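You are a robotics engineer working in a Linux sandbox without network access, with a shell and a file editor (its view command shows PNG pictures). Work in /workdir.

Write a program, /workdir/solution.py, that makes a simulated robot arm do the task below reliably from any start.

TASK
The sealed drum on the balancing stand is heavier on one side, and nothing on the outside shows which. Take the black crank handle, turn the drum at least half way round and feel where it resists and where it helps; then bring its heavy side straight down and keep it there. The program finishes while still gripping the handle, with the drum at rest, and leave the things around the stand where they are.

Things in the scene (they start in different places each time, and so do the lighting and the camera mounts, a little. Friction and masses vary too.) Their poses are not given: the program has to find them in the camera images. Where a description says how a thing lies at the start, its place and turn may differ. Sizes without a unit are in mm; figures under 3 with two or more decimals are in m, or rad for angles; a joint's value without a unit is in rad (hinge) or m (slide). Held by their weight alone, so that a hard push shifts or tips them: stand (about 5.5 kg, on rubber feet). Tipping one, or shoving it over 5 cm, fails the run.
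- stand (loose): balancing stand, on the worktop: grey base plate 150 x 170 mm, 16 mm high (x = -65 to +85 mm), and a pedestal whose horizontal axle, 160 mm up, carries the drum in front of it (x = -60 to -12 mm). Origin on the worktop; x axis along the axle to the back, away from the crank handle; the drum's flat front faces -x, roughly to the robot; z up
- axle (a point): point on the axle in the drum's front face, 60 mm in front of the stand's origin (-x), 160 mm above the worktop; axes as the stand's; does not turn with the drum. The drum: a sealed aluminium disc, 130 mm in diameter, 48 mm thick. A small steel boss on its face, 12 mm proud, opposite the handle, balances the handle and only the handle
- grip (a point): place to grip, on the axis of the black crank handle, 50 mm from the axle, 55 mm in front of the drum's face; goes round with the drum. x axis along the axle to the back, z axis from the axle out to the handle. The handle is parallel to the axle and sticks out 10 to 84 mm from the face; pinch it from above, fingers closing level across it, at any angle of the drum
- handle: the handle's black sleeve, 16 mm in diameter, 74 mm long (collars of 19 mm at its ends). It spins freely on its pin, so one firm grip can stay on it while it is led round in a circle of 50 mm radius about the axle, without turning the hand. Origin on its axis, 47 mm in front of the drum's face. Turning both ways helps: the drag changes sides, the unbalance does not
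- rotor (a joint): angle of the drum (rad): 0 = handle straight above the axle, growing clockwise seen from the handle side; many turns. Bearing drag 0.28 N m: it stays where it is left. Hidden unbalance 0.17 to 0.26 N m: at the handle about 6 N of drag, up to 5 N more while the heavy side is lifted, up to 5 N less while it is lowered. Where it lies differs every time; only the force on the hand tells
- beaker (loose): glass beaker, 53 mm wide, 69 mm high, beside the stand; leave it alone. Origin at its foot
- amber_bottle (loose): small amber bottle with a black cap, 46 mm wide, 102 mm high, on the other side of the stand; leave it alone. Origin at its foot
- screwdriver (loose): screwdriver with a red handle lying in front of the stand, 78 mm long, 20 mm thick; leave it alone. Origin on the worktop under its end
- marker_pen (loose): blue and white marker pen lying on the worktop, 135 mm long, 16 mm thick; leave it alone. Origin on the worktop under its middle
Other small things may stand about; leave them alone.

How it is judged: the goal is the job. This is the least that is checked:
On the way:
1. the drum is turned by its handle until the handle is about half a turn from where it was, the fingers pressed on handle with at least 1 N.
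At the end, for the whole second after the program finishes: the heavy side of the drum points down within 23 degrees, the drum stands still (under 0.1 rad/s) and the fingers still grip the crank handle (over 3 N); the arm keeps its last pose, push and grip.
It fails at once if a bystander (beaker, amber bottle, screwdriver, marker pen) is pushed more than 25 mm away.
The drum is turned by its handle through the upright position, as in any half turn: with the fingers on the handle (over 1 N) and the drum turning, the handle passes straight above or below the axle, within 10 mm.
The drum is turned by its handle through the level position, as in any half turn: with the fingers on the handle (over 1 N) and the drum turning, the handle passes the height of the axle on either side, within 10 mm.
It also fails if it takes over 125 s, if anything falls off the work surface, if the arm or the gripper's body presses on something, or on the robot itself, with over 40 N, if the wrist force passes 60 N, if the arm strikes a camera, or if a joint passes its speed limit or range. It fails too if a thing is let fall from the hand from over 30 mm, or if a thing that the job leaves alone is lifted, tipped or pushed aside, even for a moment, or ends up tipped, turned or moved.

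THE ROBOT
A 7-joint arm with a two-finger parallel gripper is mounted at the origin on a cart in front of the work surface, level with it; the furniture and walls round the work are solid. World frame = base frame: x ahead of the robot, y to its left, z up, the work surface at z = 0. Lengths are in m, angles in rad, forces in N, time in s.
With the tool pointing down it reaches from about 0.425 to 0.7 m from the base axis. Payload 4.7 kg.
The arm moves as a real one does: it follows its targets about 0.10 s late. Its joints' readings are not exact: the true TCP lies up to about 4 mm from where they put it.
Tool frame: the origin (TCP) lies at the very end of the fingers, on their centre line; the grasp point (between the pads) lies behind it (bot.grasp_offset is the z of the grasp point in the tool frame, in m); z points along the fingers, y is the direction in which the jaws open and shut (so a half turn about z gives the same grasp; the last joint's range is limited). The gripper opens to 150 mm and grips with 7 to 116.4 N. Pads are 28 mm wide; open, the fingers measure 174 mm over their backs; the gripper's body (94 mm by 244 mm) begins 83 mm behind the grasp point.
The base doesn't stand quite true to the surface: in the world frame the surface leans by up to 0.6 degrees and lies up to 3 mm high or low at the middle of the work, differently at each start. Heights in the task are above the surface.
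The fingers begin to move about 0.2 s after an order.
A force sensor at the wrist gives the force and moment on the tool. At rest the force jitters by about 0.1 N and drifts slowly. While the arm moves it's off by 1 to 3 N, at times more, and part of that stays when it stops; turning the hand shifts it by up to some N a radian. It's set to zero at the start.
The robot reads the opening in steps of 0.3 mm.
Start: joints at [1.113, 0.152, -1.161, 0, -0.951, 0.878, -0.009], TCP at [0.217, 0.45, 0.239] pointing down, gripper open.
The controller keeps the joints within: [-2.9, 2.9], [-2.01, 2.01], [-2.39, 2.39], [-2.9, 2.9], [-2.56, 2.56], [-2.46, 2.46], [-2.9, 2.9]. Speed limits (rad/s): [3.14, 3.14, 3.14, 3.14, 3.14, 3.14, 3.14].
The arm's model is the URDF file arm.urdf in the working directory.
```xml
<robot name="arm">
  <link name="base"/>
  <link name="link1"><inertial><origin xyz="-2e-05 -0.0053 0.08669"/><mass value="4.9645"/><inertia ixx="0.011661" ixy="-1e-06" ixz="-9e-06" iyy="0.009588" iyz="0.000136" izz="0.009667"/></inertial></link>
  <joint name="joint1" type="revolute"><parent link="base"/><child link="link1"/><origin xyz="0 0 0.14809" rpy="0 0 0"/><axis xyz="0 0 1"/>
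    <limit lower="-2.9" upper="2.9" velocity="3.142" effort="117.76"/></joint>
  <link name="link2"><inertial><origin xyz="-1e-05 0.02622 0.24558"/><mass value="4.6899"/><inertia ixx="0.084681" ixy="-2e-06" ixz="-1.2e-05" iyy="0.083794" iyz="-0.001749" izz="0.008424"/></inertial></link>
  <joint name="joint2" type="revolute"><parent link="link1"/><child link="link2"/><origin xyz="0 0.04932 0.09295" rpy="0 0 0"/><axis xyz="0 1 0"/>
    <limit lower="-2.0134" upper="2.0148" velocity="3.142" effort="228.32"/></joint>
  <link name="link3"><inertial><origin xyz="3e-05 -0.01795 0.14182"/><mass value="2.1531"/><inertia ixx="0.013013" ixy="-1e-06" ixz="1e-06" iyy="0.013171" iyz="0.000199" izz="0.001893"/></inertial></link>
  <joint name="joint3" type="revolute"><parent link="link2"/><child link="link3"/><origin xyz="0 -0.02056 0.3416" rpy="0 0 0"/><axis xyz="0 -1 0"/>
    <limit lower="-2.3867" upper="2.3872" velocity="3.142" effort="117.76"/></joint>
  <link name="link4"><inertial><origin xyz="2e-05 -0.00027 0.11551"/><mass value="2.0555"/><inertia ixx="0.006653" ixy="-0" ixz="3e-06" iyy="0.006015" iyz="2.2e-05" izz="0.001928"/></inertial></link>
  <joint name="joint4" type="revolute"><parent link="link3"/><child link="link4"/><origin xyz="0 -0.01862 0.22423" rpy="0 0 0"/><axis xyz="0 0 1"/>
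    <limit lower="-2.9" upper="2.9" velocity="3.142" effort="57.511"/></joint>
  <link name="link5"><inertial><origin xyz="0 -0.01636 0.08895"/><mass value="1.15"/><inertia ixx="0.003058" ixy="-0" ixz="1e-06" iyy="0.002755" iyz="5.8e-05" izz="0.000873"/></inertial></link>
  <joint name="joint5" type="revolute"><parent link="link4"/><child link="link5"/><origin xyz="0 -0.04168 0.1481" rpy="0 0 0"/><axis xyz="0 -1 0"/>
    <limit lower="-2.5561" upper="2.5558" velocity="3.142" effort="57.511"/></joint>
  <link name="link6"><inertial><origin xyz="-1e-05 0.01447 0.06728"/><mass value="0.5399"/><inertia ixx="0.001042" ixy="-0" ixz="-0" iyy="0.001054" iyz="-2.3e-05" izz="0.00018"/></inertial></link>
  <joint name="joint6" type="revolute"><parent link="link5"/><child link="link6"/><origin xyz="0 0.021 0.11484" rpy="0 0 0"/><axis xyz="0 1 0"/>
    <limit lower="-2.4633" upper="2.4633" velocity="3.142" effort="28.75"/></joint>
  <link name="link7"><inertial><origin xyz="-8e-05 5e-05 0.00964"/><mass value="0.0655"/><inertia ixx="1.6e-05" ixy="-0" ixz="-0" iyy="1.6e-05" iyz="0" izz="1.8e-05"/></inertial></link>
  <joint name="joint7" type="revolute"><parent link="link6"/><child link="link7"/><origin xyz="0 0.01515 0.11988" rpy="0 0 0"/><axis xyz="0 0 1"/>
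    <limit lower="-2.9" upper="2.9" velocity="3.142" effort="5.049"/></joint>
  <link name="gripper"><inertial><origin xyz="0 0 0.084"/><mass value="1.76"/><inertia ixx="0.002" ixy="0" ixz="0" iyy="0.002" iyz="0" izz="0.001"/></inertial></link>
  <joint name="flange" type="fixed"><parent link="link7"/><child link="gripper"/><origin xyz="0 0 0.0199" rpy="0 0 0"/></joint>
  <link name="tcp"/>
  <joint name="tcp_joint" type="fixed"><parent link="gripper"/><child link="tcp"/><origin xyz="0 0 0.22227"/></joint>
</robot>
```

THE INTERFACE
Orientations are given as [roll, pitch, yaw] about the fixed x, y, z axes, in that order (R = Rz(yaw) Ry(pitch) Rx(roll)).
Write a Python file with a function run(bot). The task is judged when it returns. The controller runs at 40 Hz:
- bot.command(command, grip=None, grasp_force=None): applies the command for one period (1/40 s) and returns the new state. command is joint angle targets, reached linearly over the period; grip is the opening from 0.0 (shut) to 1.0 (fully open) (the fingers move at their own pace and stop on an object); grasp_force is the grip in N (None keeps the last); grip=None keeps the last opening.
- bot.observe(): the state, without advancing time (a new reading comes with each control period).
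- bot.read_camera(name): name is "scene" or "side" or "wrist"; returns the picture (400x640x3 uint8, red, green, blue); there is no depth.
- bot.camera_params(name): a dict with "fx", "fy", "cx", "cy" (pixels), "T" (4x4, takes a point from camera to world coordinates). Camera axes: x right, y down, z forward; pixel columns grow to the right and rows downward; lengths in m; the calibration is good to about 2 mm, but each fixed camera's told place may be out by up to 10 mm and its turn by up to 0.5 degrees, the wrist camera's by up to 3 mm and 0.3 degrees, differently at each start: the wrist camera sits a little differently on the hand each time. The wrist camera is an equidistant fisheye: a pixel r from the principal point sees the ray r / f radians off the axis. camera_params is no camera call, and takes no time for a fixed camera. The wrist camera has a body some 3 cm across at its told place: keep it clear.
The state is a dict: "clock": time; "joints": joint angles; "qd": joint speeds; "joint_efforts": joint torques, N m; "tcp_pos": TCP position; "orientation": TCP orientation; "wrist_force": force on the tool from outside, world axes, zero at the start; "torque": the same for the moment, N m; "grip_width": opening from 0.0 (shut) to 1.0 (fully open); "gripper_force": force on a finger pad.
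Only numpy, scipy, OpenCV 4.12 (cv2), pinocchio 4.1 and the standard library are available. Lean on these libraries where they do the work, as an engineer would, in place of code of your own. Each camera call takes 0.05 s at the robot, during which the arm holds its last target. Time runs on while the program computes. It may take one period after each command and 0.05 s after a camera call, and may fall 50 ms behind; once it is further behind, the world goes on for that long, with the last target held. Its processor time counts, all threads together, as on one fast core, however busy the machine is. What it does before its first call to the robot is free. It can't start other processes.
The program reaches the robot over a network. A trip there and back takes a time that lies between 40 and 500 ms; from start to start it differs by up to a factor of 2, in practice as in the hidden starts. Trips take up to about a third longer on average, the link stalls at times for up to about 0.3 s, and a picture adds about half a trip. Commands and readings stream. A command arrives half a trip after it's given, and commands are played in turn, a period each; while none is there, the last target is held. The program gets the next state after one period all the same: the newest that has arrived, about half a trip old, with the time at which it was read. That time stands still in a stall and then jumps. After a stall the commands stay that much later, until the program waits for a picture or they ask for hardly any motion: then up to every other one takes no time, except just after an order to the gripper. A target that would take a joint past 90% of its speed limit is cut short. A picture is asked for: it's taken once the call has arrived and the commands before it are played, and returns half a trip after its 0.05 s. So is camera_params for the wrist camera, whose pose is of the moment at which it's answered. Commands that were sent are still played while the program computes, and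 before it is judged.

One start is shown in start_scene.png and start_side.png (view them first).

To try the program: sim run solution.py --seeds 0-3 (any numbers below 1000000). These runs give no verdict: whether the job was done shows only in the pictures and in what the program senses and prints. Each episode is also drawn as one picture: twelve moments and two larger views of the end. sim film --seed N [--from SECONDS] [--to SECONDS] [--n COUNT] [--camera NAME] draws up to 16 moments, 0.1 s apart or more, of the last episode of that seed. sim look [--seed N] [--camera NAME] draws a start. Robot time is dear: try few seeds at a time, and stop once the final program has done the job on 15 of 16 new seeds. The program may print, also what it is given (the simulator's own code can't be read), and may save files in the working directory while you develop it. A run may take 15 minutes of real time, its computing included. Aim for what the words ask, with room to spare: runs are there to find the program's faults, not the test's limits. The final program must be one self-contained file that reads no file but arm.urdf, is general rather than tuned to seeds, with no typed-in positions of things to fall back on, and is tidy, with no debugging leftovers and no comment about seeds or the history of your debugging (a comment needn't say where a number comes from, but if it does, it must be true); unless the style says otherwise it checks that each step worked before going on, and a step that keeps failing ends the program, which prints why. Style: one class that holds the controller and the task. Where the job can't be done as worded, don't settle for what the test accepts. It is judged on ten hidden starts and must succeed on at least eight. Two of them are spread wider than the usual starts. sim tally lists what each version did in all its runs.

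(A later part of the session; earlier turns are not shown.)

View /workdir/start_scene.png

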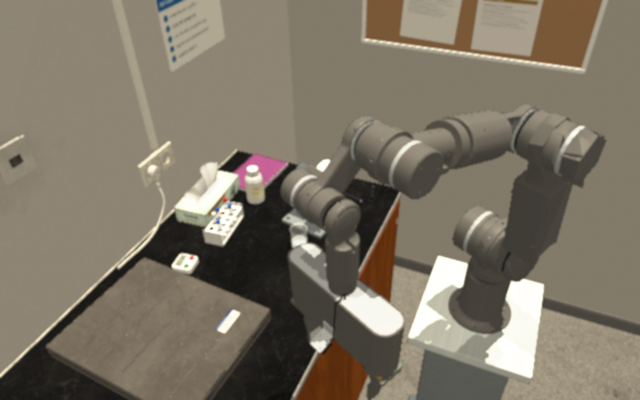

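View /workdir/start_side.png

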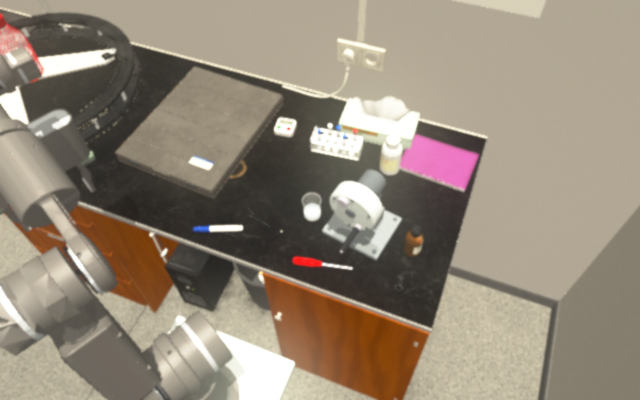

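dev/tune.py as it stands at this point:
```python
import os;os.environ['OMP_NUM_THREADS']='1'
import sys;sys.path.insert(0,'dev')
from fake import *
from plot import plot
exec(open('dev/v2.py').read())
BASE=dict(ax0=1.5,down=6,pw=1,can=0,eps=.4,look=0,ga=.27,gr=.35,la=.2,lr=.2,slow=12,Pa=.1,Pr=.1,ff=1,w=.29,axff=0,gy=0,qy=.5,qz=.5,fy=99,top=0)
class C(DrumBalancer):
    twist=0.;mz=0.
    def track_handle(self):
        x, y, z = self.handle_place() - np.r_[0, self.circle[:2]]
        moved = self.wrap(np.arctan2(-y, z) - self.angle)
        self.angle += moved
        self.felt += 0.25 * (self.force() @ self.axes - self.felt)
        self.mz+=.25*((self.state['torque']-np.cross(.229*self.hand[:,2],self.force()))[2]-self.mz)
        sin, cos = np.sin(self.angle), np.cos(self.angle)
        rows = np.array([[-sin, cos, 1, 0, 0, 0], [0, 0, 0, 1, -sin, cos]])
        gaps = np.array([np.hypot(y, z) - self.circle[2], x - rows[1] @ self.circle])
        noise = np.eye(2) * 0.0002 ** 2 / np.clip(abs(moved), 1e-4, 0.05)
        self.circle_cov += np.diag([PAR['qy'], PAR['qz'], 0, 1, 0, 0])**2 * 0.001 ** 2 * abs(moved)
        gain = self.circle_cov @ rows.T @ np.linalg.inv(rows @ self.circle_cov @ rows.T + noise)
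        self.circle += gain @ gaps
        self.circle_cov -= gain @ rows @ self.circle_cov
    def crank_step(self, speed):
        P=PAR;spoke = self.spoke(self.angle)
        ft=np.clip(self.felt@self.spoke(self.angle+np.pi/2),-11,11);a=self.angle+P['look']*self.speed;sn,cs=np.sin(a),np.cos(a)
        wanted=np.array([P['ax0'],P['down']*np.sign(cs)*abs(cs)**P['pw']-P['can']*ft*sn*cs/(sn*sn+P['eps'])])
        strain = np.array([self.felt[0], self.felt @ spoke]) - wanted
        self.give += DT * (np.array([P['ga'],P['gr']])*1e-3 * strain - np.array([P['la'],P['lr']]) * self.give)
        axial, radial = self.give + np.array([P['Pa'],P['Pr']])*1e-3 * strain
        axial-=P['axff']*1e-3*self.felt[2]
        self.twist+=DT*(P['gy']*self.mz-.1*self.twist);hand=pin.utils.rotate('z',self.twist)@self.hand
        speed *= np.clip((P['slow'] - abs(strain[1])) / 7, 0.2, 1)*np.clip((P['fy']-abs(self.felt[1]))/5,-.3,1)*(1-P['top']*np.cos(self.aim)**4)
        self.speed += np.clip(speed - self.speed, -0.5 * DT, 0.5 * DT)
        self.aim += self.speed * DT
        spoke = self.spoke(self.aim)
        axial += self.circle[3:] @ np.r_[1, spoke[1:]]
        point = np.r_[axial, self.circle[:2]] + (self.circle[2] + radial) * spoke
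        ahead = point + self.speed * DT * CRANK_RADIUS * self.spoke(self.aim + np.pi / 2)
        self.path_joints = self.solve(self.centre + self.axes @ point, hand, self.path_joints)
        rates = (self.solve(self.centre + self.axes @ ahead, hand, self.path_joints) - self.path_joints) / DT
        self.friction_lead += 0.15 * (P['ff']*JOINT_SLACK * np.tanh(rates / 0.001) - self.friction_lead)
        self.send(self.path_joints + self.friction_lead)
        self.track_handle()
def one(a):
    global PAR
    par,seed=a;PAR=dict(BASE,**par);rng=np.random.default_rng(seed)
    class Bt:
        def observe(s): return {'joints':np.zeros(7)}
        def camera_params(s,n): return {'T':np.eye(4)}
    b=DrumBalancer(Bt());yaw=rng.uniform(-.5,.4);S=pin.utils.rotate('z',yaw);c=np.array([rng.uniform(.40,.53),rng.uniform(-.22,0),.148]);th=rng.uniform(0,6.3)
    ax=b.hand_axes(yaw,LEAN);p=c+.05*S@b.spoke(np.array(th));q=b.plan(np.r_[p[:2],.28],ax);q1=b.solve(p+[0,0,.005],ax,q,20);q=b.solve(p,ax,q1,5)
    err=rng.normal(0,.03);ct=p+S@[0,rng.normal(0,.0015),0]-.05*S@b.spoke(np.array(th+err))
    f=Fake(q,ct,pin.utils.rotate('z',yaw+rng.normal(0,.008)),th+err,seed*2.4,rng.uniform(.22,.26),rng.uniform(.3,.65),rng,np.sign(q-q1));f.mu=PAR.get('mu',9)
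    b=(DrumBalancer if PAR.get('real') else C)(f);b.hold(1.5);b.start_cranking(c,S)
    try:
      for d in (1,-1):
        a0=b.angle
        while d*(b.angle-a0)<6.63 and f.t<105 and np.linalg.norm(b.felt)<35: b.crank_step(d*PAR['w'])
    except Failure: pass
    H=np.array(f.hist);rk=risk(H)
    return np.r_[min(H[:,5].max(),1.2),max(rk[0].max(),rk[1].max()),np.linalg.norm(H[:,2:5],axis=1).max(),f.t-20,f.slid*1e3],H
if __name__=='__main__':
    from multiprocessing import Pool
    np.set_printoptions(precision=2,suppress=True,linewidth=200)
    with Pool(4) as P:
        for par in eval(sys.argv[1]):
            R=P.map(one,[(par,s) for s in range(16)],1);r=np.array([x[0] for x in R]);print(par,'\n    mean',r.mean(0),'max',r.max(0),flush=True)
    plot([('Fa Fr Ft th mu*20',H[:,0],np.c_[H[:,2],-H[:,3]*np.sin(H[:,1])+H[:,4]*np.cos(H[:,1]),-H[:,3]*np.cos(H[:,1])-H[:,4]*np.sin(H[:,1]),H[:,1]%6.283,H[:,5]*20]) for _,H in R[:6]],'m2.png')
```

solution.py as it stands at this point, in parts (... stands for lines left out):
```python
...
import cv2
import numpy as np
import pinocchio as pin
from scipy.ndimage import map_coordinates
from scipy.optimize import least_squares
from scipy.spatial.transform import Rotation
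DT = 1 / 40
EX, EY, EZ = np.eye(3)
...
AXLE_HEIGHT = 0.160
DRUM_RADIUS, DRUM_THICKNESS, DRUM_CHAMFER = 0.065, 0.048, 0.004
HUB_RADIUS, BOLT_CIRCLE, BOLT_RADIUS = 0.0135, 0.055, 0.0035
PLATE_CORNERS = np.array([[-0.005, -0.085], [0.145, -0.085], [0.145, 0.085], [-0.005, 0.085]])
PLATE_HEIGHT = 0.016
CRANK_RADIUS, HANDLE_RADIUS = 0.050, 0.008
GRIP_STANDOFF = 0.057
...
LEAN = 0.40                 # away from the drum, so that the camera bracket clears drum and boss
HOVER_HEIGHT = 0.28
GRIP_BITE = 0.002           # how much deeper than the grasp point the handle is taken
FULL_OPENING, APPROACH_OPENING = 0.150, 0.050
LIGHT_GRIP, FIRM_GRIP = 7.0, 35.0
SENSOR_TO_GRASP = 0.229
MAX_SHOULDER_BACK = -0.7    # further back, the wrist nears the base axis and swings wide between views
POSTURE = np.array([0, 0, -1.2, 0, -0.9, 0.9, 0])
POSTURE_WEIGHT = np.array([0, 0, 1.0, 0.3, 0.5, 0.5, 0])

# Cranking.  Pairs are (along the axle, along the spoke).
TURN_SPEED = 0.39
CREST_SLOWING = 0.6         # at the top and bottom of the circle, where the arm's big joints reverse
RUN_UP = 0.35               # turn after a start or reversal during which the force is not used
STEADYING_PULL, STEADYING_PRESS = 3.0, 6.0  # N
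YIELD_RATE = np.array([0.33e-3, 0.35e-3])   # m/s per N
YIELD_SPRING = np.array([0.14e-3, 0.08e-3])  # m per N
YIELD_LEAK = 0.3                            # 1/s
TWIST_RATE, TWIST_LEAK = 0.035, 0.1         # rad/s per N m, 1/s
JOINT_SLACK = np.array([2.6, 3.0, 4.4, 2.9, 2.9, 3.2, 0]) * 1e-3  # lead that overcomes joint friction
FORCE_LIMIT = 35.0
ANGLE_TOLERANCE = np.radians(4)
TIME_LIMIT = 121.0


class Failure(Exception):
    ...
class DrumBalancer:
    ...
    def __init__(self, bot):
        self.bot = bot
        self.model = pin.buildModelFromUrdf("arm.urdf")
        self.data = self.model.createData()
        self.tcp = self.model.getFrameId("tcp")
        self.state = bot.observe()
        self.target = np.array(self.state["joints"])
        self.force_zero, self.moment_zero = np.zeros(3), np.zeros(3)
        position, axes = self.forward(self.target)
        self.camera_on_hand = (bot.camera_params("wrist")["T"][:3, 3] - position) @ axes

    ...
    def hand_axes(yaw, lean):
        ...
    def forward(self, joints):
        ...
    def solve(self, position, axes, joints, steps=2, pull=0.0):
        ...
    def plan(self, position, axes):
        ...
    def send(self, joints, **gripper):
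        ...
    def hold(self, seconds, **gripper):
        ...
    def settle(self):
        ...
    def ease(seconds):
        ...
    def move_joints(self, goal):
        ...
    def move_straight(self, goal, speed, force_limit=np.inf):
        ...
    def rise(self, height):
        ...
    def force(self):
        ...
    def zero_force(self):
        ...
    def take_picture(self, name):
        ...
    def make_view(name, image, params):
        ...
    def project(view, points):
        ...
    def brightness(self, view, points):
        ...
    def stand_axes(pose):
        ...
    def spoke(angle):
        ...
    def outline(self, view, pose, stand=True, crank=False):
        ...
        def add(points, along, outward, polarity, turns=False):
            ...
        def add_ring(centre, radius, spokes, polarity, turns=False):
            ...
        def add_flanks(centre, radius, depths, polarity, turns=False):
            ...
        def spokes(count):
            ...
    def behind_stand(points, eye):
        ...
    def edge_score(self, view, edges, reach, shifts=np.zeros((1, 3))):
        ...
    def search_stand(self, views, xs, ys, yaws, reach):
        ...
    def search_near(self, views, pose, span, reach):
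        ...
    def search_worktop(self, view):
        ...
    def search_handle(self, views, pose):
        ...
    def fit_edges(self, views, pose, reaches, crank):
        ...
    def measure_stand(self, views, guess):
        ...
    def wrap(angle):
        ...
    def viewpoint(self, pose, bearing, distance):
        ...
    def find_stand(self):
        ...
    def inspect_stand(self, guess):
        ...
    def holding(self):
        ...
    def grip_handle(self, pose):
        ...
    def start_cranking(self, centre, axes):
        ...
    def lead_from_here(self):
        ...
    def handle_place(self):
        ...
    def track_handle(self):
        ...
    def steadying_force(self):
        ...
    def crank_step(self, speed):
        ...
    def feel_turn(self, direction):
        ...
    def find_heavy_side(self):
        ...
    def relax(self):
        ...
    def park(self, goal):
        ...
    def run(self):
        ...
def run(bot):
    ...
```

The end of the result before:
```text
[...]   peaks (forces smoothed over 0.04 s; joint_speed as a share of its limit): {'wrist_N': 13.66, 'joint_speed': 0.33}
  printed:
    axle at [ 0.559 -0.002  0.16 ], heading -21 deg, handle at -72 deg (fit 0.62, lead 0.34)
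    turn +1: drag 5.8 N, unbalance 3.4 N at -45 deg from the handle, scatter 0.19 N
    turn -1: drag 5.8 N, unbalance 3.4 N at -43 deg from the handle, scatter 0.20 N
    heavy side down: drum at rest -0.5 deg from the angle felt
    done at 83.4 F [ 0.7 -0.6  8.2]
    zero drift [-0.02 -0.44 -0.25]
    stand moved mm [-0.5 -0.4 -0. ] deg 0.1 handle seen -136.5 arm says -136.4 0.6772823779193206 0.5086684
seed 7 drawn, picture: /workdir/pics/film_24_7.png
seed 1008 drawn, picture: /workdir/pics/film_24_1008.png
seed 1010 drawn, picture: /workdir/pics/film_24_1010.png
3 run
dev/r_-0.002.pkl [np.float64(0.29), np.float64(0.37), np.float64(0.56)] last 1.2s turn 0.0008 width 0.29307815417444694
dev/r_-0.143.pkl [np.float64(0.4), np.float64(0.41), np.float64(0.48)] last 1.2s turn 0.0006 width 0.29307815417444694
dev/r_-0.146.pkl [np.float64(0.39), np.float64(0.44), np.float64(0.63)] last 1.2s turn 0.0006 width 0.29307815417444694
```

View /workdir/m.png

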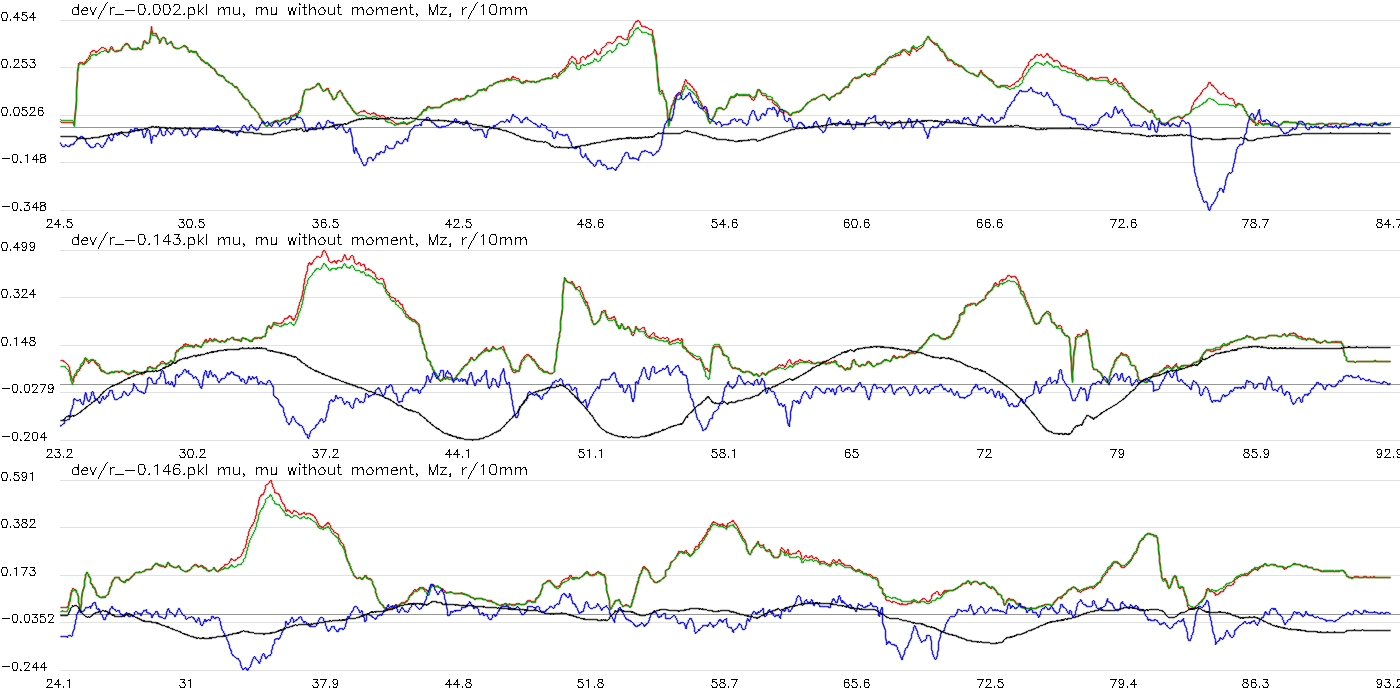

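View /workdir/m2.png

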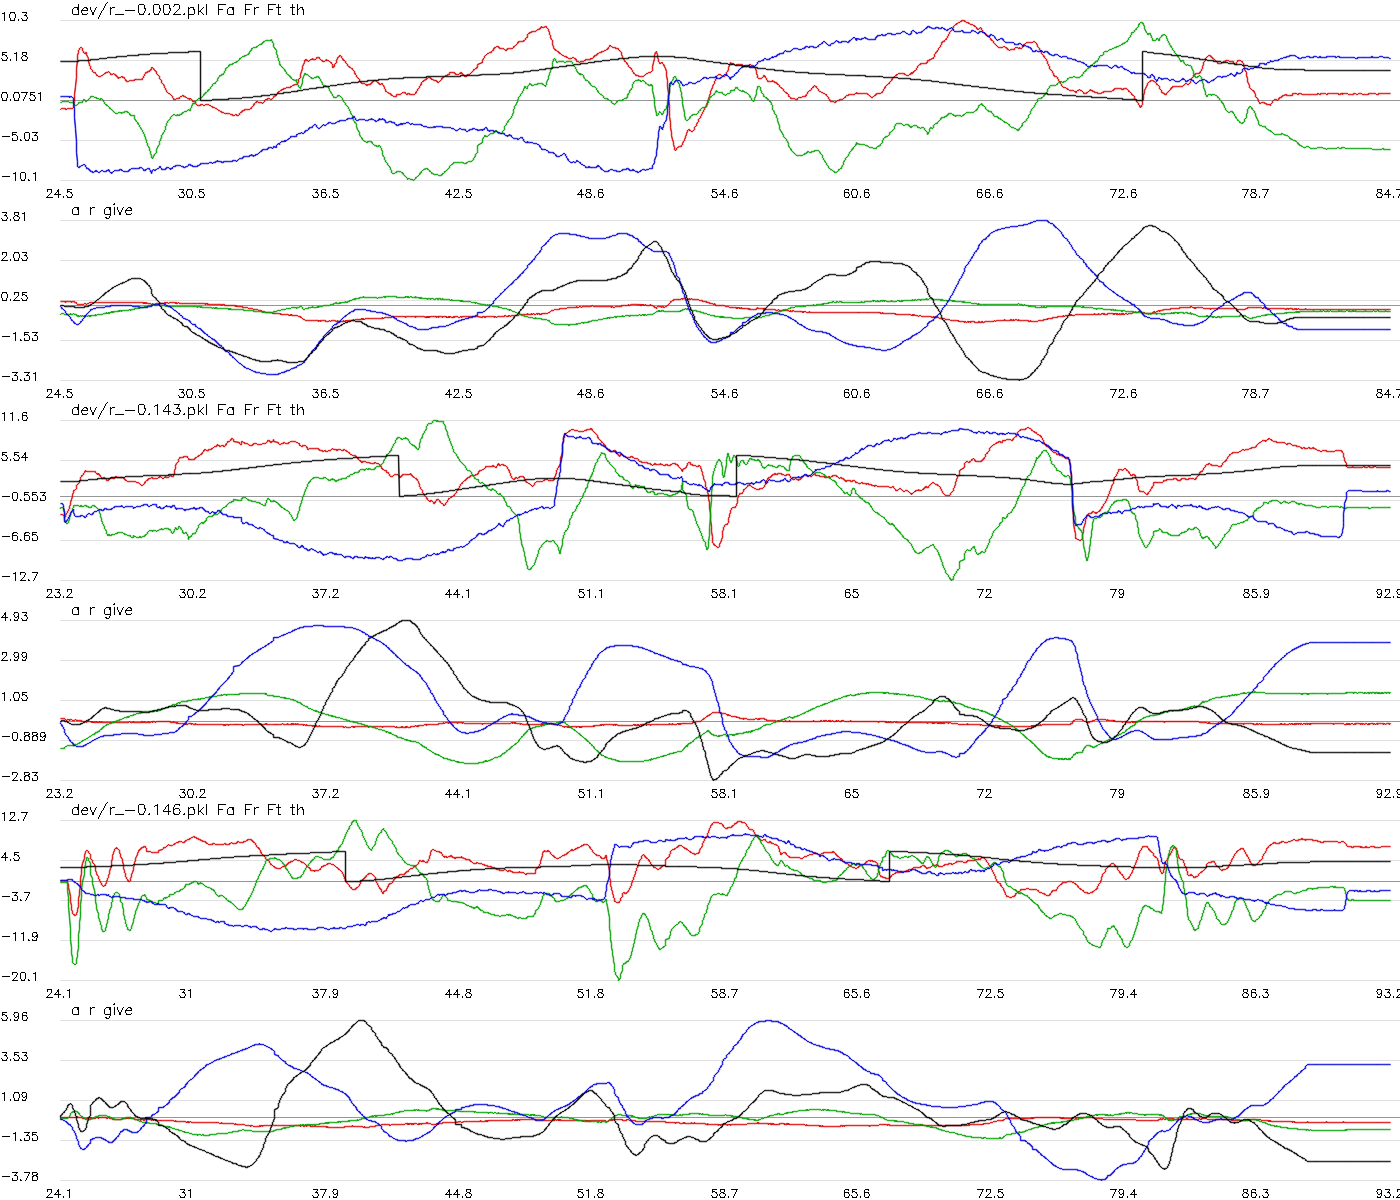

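```bash
cd /workdir; python - <<'E'
s=open('dev/tune.py').read()
s=s.replace("twist=0.;mz=0.","twist=0.;mz=0.;lag=0.").replace("top=0)","top=0,lin=0,fl=0,ffl=1,sp=4,sh=0)")
s=s.replace("        spoke = self.spoke(self.aim)\n","        self.lag+=DT/.7*(self.aim-self.angle-.55*self.speed-self.lag);now=self.aim-P['lin']*self.lag\n        spoke = self.spoke(now)\n")
s=s.replace("(self.circle[2] + radial) * spoke\n","(self.circle[2] + radial) * spoke+(self.aim-now)*.05*self.spoke(now+np.pi/2)\n")
s=s.replace("self.spoke(self.aim + np.pi / 2)","self.spoke(self.aim -P['fl']*self.lag+ np.pi / 2)").replace("P['ff']*JOINT_SLACK","P['ff']*np.array([P['ffl'],1,1,P['ffl'],1,1,1])*JOINT_SLACK")
s=s.replace("np.cos(self.aim)**4","abs(np.cos(self.aim))**P['sp']")
open('dev/tune.py','w').write(s)
E
N="ax0=3,down=6,pw=3,can=1.4,eps=.55,look=-.8,ga=.33,gr=.35,la=.3,lr=.3,slow=15,Pa=.14,Pr=.08,ff=1,w=.39,gy=.035,top=.6,qy=5,qz=.3"
python dev/tune.py "[dict(dict($N),**x) for x in [{},dict(lin=1),dict(fl=1),dict(lin=1,fl=1),dict(ffl=0),dict(ffl=0,lin=1),dict(lin=1.5,ffl=0),dict(sp=2,w=.42),dict(can=2)]]" | sed 's/.*qz.: 0.3//'
```

```text
} 
    mean [ 0.45  0.47 19.22 54.73  0.  ] max [ 0.58  0.62 26.46 58.28  0.  ]
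, 'lin': 1} 
    mean [ 0.44  0.46 19.12 54.55  0.  ] max [ 0.58  0.63 27.46 57.15  0.  ]
, 'fl': 1} 
    mean [ 0.46  0.48 19.57 54.72  0.  ] max [ 0.55  0.68 25.58 58.03  0.  ]
, 'lin': 1, 'fl': 1} 
    mean [ 0.45  0.46 18.88 54.56  0.  ] max [ 0.57  0.61 27.12 57.35  0.  ]
, 'ffl': 0} 
    mean [ 0.48  0.47 18.91 55.04  0.  ] max [ 0.64  0.57 25.17 57.95  0.  ]
, 'ffl': 0, 'lin': 1} 
    mean [ 0.47  0.46 18.89 54.74  0.  ] max [ 0.61  0.61 26.02 57.58  0.  ]
, 'lin': 1.5, 'ffl': 0} 
    mean [ 0.46  0.46 19.37 54.68  0.  ] max [ 0.6   0.68 30.47 57.73  0.  ]
, 'sp': 2} 
    mean [ 0.44  0.47 19.57 56.11  0.  ] max [ 0.55  0.56 26.29 59.03  0.  ]
} 
    mean [ 0.44  0.48 19.72 54.74  0.  ] max [ 0.59  0.6  27.12 57.85  0.  ]
```

```bash
cd /workdir; python - <<'E'
s=open('solution.py').read()
s=s.replace("3.0, 6.0  # N","3.0, 6.0   # N").replace("0.35e-3])   # m/s","0.35e-3])    # m/s").replace("0.3                            # 1/s","0.3                             # 1/s").replace("0.035, 0.1         #","0.035, 0.1          #")
s=s.replace("        self.camera_on_hand = (bot.camera_params(\"wrist\")[\"T\"][:3, 3] - position) @ axes\n","        self.camera_on_hand = (bot.camera_params(\"wrist\")[\"T\"][:3, 3] - position) @ axes\n")
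open('solution.py','w').write(s)
E
sed -n 24,52p solution.py; sim run solution.py --seeds 2001-2008 | grep -v drawn
```

```text
CRANK_RADIUS, HANDLE_RADIUS = 0.050, 0.008
GRIP_STANDOFF = 0.057

# The hand.
LEAN = 0.40                 # away from the drum, so that the camera bracket clears drum and boss
HOVER_HEIGHT = 0.28
GRIP_BITE = 0.002           # how much deeper than the grasp point the handle is taken
FULL_OPENING, APPROACH_OPENING = 0.150, 0.050
LIGHT_GRIP, FIRM_GRIP = 7.0, 35.0
SENSOR_TO_GRASP = 0.229
MAX_SHOULDER_BACK = -0.7    # further back, the wrist nears the base axis and swings wide between views
POSTURE = np.array([0, 0, -1.2, 0, -0.9, 0.9, 0])
POSTURE_WEIGHT = np.array([0, 0, 1.0, 0.3, 0.5, 0.5, 0])

# Cranking.  Pairs are (along the axle, along the spoke).
TURN_SPEED = 0.39
CREST_SLOWING = 0.6         # at the top and bottom of the circle, where the arm's big joints reverse
RUN_UP = 0.35               # turn after a start or reversal during which the force is not used
STEADYING_PULL, STEADYING_PRESS = 3.0, 6.0   # N
YIELD_RATE = np.array([0.33e-3, 0.35e-3])    # m/s per N
YIELD_SPRING = np.array([0.14e-3, 0.08e-3])  # m per N
YIELD_LEAK = 0.3                             # 1/s
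TWIST_RATE, TWIST_LEAK = 0.035, 0.1          # rad/s per N m, 1/s
JOINT_SLACK = np.array([2.6, 3.0, 4.4, 2.9, 2.9, 3.2, 0]) * 1e-3  # lead that overcomes joint friction
FORCE_LIMIT = 35.0
ANGLE_TOLERANCE = np.radians(4)
TIME_LIMIT = 121.0


seed 2001: ran (91.48 s, 0.91 s of it while the program computed)
  peaks (forces smoothed over 0.04 s; joint_speed as a share of its limit): {'wrist_N': 21.16, 'joint_speed': 0.34}
  printed:
    axle at [ 0.436 -0.217  0.157], heading -11 deg, handle at -24 deg (fit 0.69, lead 0.73)
    turn +1: drag 5.7 N, unbalance 5.0 N at 123 deg from the handle, scatter 0.20 N
    turn -1: drag 5.8 N, unbalance 5.0 N at 124 deg from the handle, scatter 0.22 N
    heavy side down: drum at rest +0.2 deg from the angle felt
seed 2002: ran (86.94 s, 0.97 s of it while the program computed)
  peaks (forces smoothed over 0.04 s; joint_speed as a share of its limit): {'wrist_N': 17.78, 'joint_speed': 0.33}
  printed:
    axle at [ 0.562 -0.073  0.16 ], heading -29 deg, handle at 69 deg (fit 0.59, lead 0.67)
    turn +1: drag 5.8 N, unbalance 4.1 N at 55 deg from the handle, scatter 0.21 N
    turn -1: drag 5.8 N, unbalance 4.0 N at 56 deg from the handle, scatter 0.20 N
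    heavy side down: drum at rest +1.6 deg from the angle felt
seed 2003: ran (89.35 s, 0.8 s of it while the program computed)
  peaks (forces smoothed over 0.04 s; joint_speed as a share of its limit): {'wrist_N': 23.2, 'joint_speed': 0.32}
  printed:
    axle at [0.474 0.037 0.153], heading 3 deg, handle at 173 deg (fit 0.69, lead 0.44)
    turn +1: drag 5.8 N, unbalance 4.0 N at 51 deg from the handle, scatter 0.20 N
    turn -1: drag 5.8 N, unbalance 4.0 N at 52 deg from the handle, scatter 0.19 N
    heavy side down: drum at rest -0.5 deg from the angle felt
seed 2004: ran (96.92 s, 1.12 s of it while the program computed)
  peaks (forces smoothed over 0.04 s; joint_speed as a share of its limit): {'wrist_N': 15.32, 'joint_speed': 0.32}
  printed:
    axle at [ 0.54  -0.057  0.159], heading 5 deg, handle at 18 deg (fit 0.67, lead 0.40)
    turn +1: drag 5.8 N, unbalance 4.2 N at 18 deg from the handle, scatter 0.22 N
    turn -1: drag 5.8 N, unbalance 4.3 N at 19 deg from the handle, scatter 0.19 N
    heavy side down: drum at rest -1.5 deg from the angle felt
seed 2005: ran (95.01 s, 0.68 s of it while the program computed)
  peaks (forces smoothed over 0.04 s; joint_speed as a share of its limit): {'wrist_N': 17.88, 'joint_speed': 0.34}
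  printed:
    axle at [ 0.499 -0.059  0.159], heading 40 deg, handle at -173 deg (fit 0.67, lead 0.47)
    turn +1: drag 5.7 N, unbalance 4.4 N at -149 deg from the handle, scatter 0.20 N
    turn -1: drag 5.7 N, unbalance 4.4 N at -148 deg from the handle, scatter 0.21 N
    heavy side down: drum at rest -1.2 deg from the angle felt
seed 2006: ran (87.78 s, 1.19 s of it while the program computed)
  peaks (forces smoothed over 0.04 s; joint_speed as a share of its limit): {'wrist_N': 16.96, 'joint_speed': 0.33}
  printed:
    axle at [ 0.533 -0.044  0.156], heading 5 deg, handle at -73 deg (fit 0.63, lead 0.27)
    turn +1: drag 5.7 N, unbalance 3.7 N at -10 deg from the handle, scatter 0.21 N
    turn -1: drag 5.8 N, unbalance 3.7 N at -10 deg from the handle, scatter 0.20 N
    heavy side down: drum at rest +0.9 deg from the angle felt
seed 2007: ran (87.98 s, 1.34 s of it while the program computed)
  peaks (forces smoothed over 0.04 s; joint_speed as a share of its limit): {'wrist_N': 19.71, 'joint_speed': 0.34}
  printed:
    axle at [ 0.497 -0.143  0.158], heading -21 deg, handle at -75 deg (fit 0.64, lead 0.44)
    turn +1: drag 5.7 N, unbalance 4.6 N at -136 deg from the handle, scatter 0.18 N
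    turn -1: drag 5.6 N, unbalance 4.7 N at -136 deg from the handle, scatter 0.20 N
    heavy side down: drum at rest -0.9 deg from the angle felt
seed 2008: ran (87.86 s, 0.9 s of it while the program computed)
  peaks (forces smoothed over 0.04 s; joint_speed as a share of its limit): {'wrist_N': 15.54, 'joint_speed': 0.32}
  printed:
    axle at [0.478 0.02  0.158], heading -25 deg, handle at -89 deg (fit 0.59, lead 0.68)
    turn +1: drag 5.7 N, unbalance 4.7 N at -78 deg from the handle, scatter 0.20 N
    turn -1: drag 5.8 N, unbalance 4.7 N at -78 deg from the handle, scatter 0.19 N
    heavy side down: drum at rest +0.7 deg from the angle felt
8 run
```

```bash
cd /workdir; sim run solution.py --seeds 2009-2016 | grep -v drawn; python - <<'E'
import cv2,glob,numpy as np
for n,rg in (('m.png',range(2001,2009)),('m2.png',range(2009,2017))):
    T=[]
    for s in rg:
        im=cv2.imread(sorted(glob.glob(f'pics/film_*_{s}.png'))[-1])
        t=np.hstack([cv2.resize(im[50:190,40:210],(340,280)),cv2.resize(im[0:225,900:1200][0:0+1]*0,(4,280)),cv2.resize(im[500:640,940:1110],(340,280))])
        cv2.putText(t,str(s),(5,20),0,.7,(0,255,255),2);T.append(cv2.convertScaleAbs(t,alpha=1.5))
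    cv2.imwrite(n,np.vstack([np.hstack(T[i:i+2]) for i in range(0,8,2)]))
E
```

View /workdir/m.png

View /workdir/m2.png

```text
seed 2009: ran (92.42 s, 1.12 s of it while the program computed)
  peaks (forces smoothed over 0.04 s; joint_speed as a share of its limit): {'wrist_N': 21.53, 'joint_speed': 0.33}
  printed:
    axle at [0.568 0.01  0.157], heading 6 deg, handle at -59 deg (fit 0.66, lead 0.36)
    turn +1: drag 5.7 N, unbalance 4.4 N at 61 deg from the handle, scatter 0.23 N
    turn -1: drag 5.8 N, unbalance 4.4 N at 59 deg from the handle, scatter 0.21 N
    heavy side down: drum at rest +0.0 deg from the angle felt
seed 2010: ran (93.62 s, 1.19 s of it while the program computed)
  peaks (forces smoothed over 0.04 s; joint_speed as a share of its limit): {'wrist_N': 15.7, 'joint_speed': 0.32}
  printed:
    axle at [ 0.533 -0.057  0.156], heading 1 deg, handle at 129 deg (fit 0.60, lead 0.41)
    turn +1: drag 5.7 N, unbalance 4.9 N at 179 deg from the handle, scatter 0.21 N
    turn -1: drag 5.7 N, unbalance 4.8 N at 177 deg from the handle, scatter 0.20 N
    heavy side down: drum at rest +1.3 deg from the angle felt
seed 2011: ran (82.26 s, 0.82 s of it while the program computed)
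  peaks (forces smoothed over 0.04 s; joint_speed as a share of its limit): {'wrist_N': 18.69, 'joint_speed': 0.32}
  printed:
    axle at [ 0.5   -0.154  0.157], heading -31 deg, handle at 55 deg (fit 0.61, lead 0.53)
    turn +1: drag 5.8 N, unbalance 4.7 N at 135 deg from the handle, scatter 0.21 N
    turn -1: drag 5.7 N, unbalance 4.7 N at 137 deg from the handle, scatter 0.18 N
    heavy side down: drum at rest -1.6 deg from the angle felt
seed 2012: ran (91.77 s, 1.02 s of it while the program computed)
  peaks (forces smoothed over 0.04 s; joint_speed as a share of its limit): {'wrist_N': 17.74, 'joint_speed': 0.32}
  printed:
    axle at [ 0.549 -0.048  0.158], heading -9 deg, handle at 122 deg (fit 0.66, lead 0.98)
    turn +1: drag 5.8 N, unbalance 4.1 N at -73 deg from the handle, scatter 0.22 N
    turn -1: drag 5.7 N, unbalance 4.3 N at -70 deg from the handle, scatter 0.22 N
    heavy side down: drum at rest -0.1 deg from the angle felt
seed 2013: ran (92.42 s, 0.92 s of it while the program computed)
  peaks (forces smoothed over 0.04 s; joint_speed as a share of its limit): {'wrist_N': 16.26, 'joint_speed': 0.33}
  printed:
    axle at [ 0.479 -0.245  0.162], heading 22 deg, handle at 122 deg (fit 0.66, lead 0.55)
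    turn +1: drag 5.7 N, unbalance 4.4 N at -160 deg from the handle, scatter 0.21 N
    turn -1: drag 5.8 N, unbalance 4.4 N at -160 deg from the handle, scatter 0.23 N
    heavy side down: drum at rest +1.2 deg from the angle felt
seed 2014: ran (92.13 s, 1.11 s of it while the program computed)
  peaks (forces smoothed over 0.04 s; joint_speed as a share of its limit): {'wrist_N': 17.15, 'joint_speed': 0.35}
  printed:
    axle at [ 0.565 -0.09   0.156], heading 4 deg, handle at 107 deg (fit 0.63, lead 0.61)
    turn +1: drag 5.7 N, unbalance 4.5 N at -6 deg from the handle, scatter 0.19 N
    turn -1: drag 5.8 N, unbalance 4.6 N at -7 deg from the handle, scatter 0.19 N
    heavy side down: drum at rest -1.1 deg from the angle felt
seed 2015: ran (89.55 s, 1.02 s of it while the program computed)
  peaks (forces smoothed over 0.04 s; joint_speed as a share of its limit): {'wrist_N': 28.16, 'joint_speed': 0.33}
  printed:
    axle at [ 0.579 -0.123  0.156], heading 23 deg, handle at -121 deg (fit 0.66, lead 0.56)
    turn +1: drag 5.7 N, unbalance 4.7 N at 48 deg from the handle, scatter 0.20 N
    turn -1: drag 5.7 N, unbalance 4.8 N at 50 deg from the handle, scatter 0.26 N
    heavy side down: drum at rest -0.8 deg from the angle felt
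seed 2016: ran (93.49 s, 0.96 s of it while the program computed)
  peaks (forces smoothed over 0.04 s; joint_speed as a share of its limit): {'wrist_N': 17.36, 'joint_speed': 0.33}
  printed:
    axle at [ 0.556 -0.223  0.158], heading -15 deg, handle at 72 deg (fit 0.65, lead 0.41)
    turn +1: drag 5.8 N, unbalance 5.2 N at -20 deg from the handle, scatter 0.19 N
    turn -1: drag 5.8 N, unbalance 5.2 N at -20 deg from the handle, scatter 0.22 N
    heavy side down: drum at rest -1.2 deg from the angle felt
8 run
```

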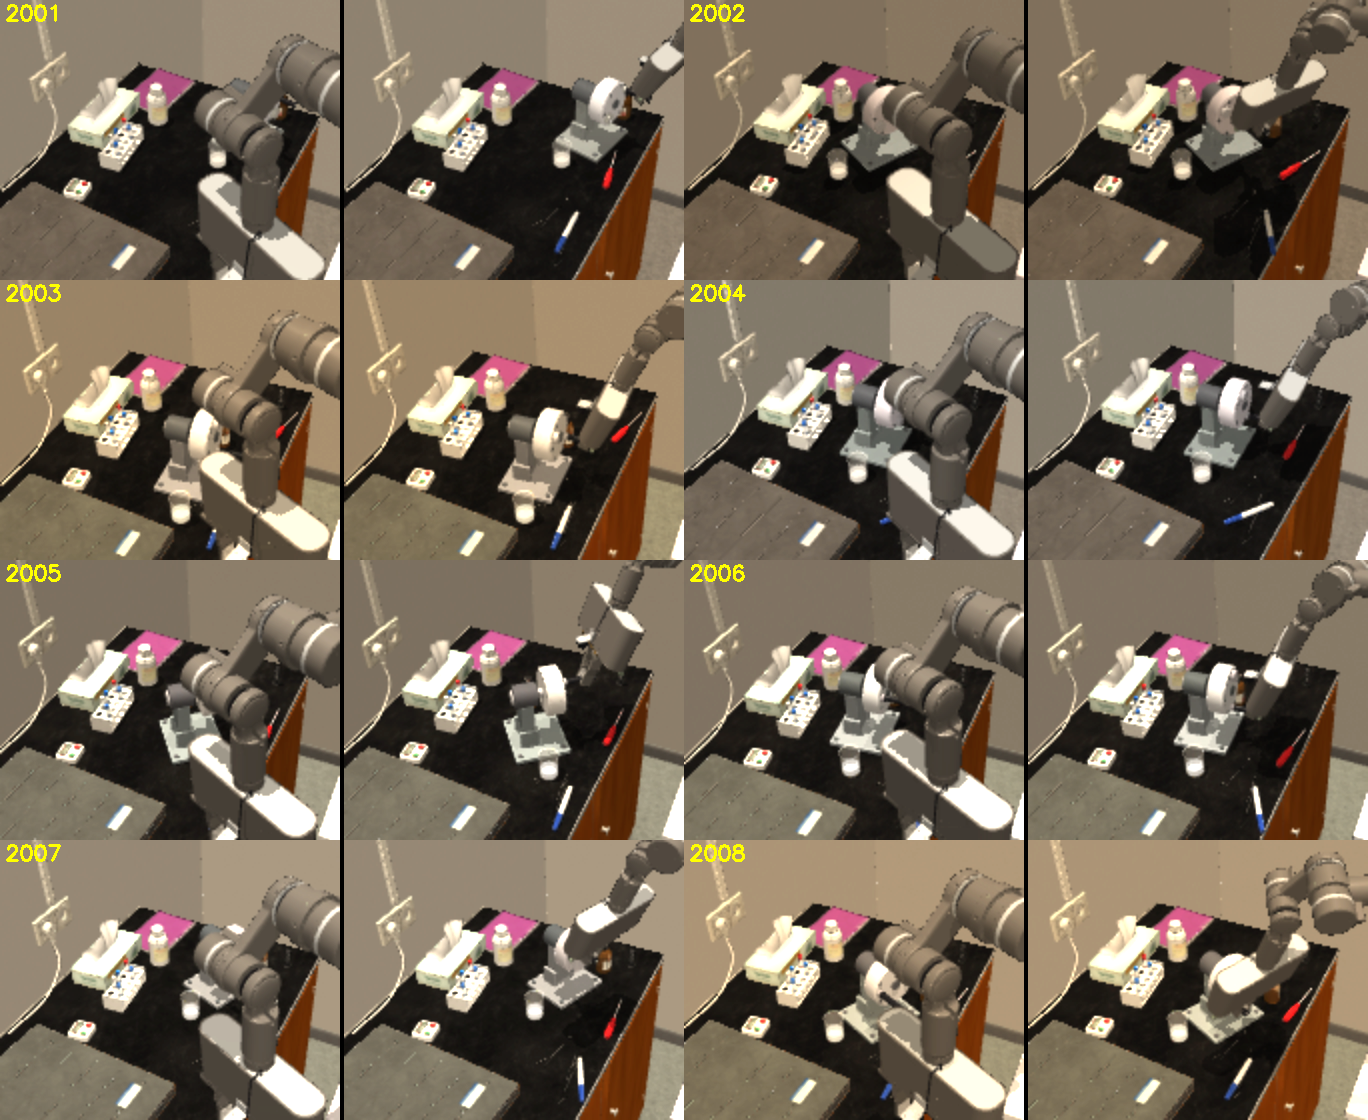

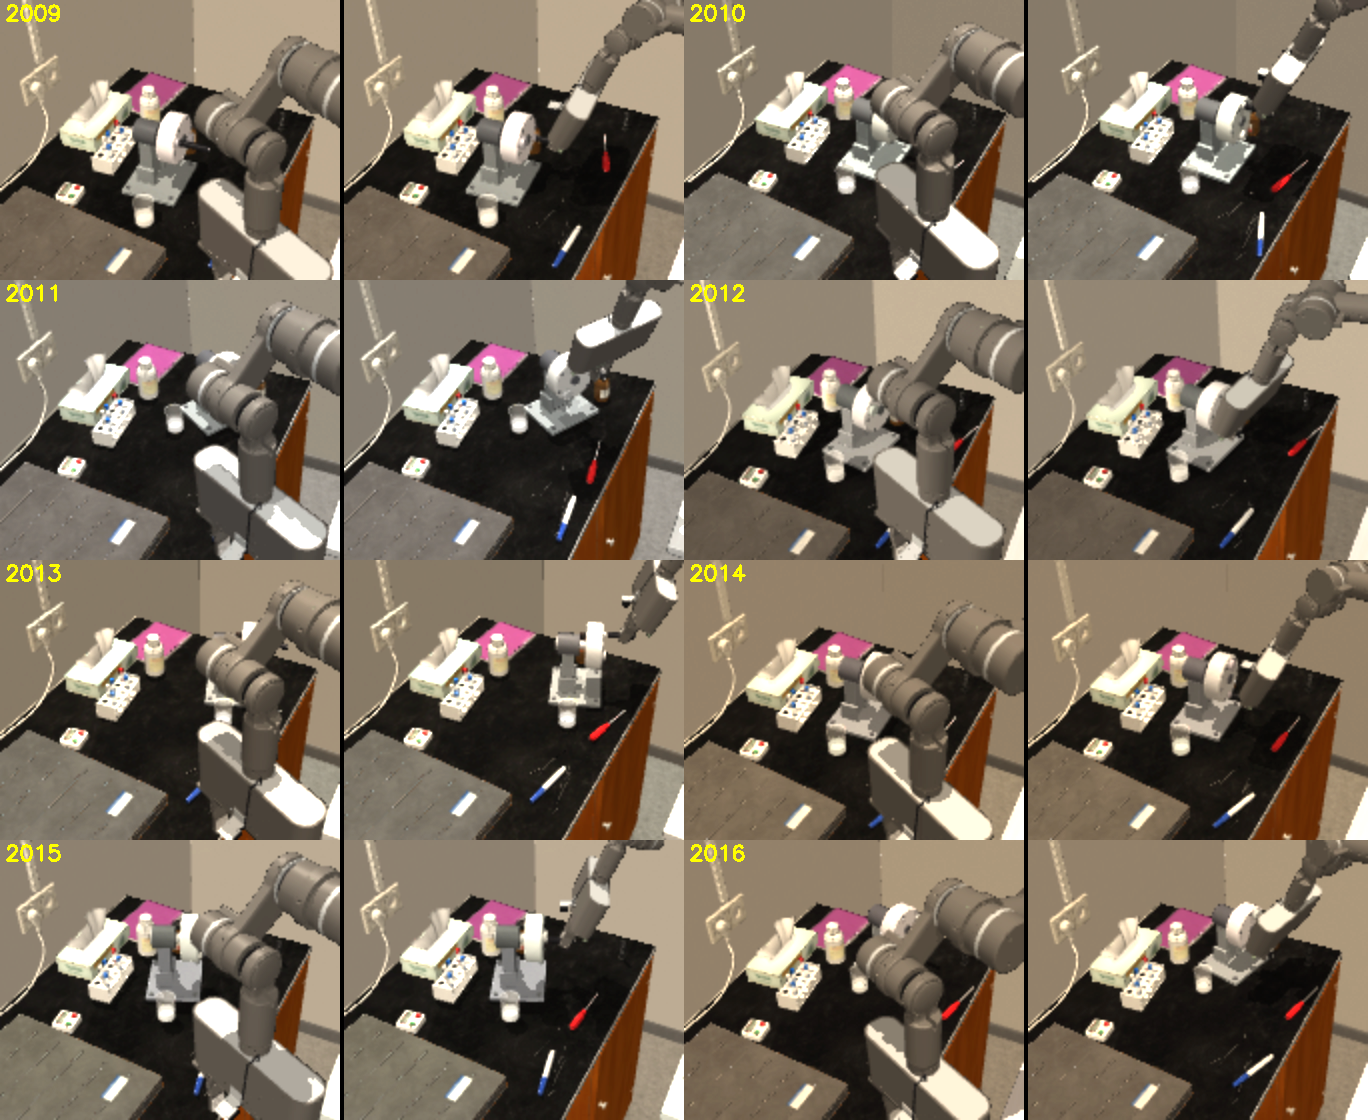

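```bash
cd /workdir; sim tally; grep -n -i "seed\b\|debug\|pickle\|open(" solution.py; wc -l solution.py; rm -f m.png m2.png
```

```text
version 1, dev/p0.py: 1 runs, on seeds 0; peak wrist force 0 N, highest fall 0 mm, largest shift of a thing to be left alone 0 mm
version 2, dev/p1.py: 1 runs, on seeds 0; peak wrist force 4 N, highest fall 0 mm, largest shift of a thing to be left alone 0 mm
version 3, dev/p2.py: 1 runs, on seeds 1; peak wrist force 16 N, highest fall 0 mm, largest shift of a thing to be left alone 0 mm
version 4, dev/p3.py: 1 runs, on seeds 2; peak wrist force 21 N, highest fall 0 mm, largest shift of a thing to be left alone 0 mm
version 5, dev/w.py: 10 runs, on seeds 3,7,11,14-15,1008,1010; peak wrist force 44 N, highest fall 0 mm, largest shift of a thing to be left alone 0 mm
version 6, solution.py: 10 runs, on seeds 1001-1010; peak wrist force 44 N, highest fall 0 mm, largest shift of a thing to be left alone 0 mm
version 7, solution.py as it stands: 16 runs, on seeds 2001-2016; peak wrist force 28 N, highest fall 0 mm, largest shift of a thing to be left alone 0 mm
98:        seed = POSTURE.copy()
99:        seed[0] = np.arctan2(position[1], position[0])
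100:        joints = self.solve(position, axes, seed, steps=60, pull=0.4)
573 solution.py
```

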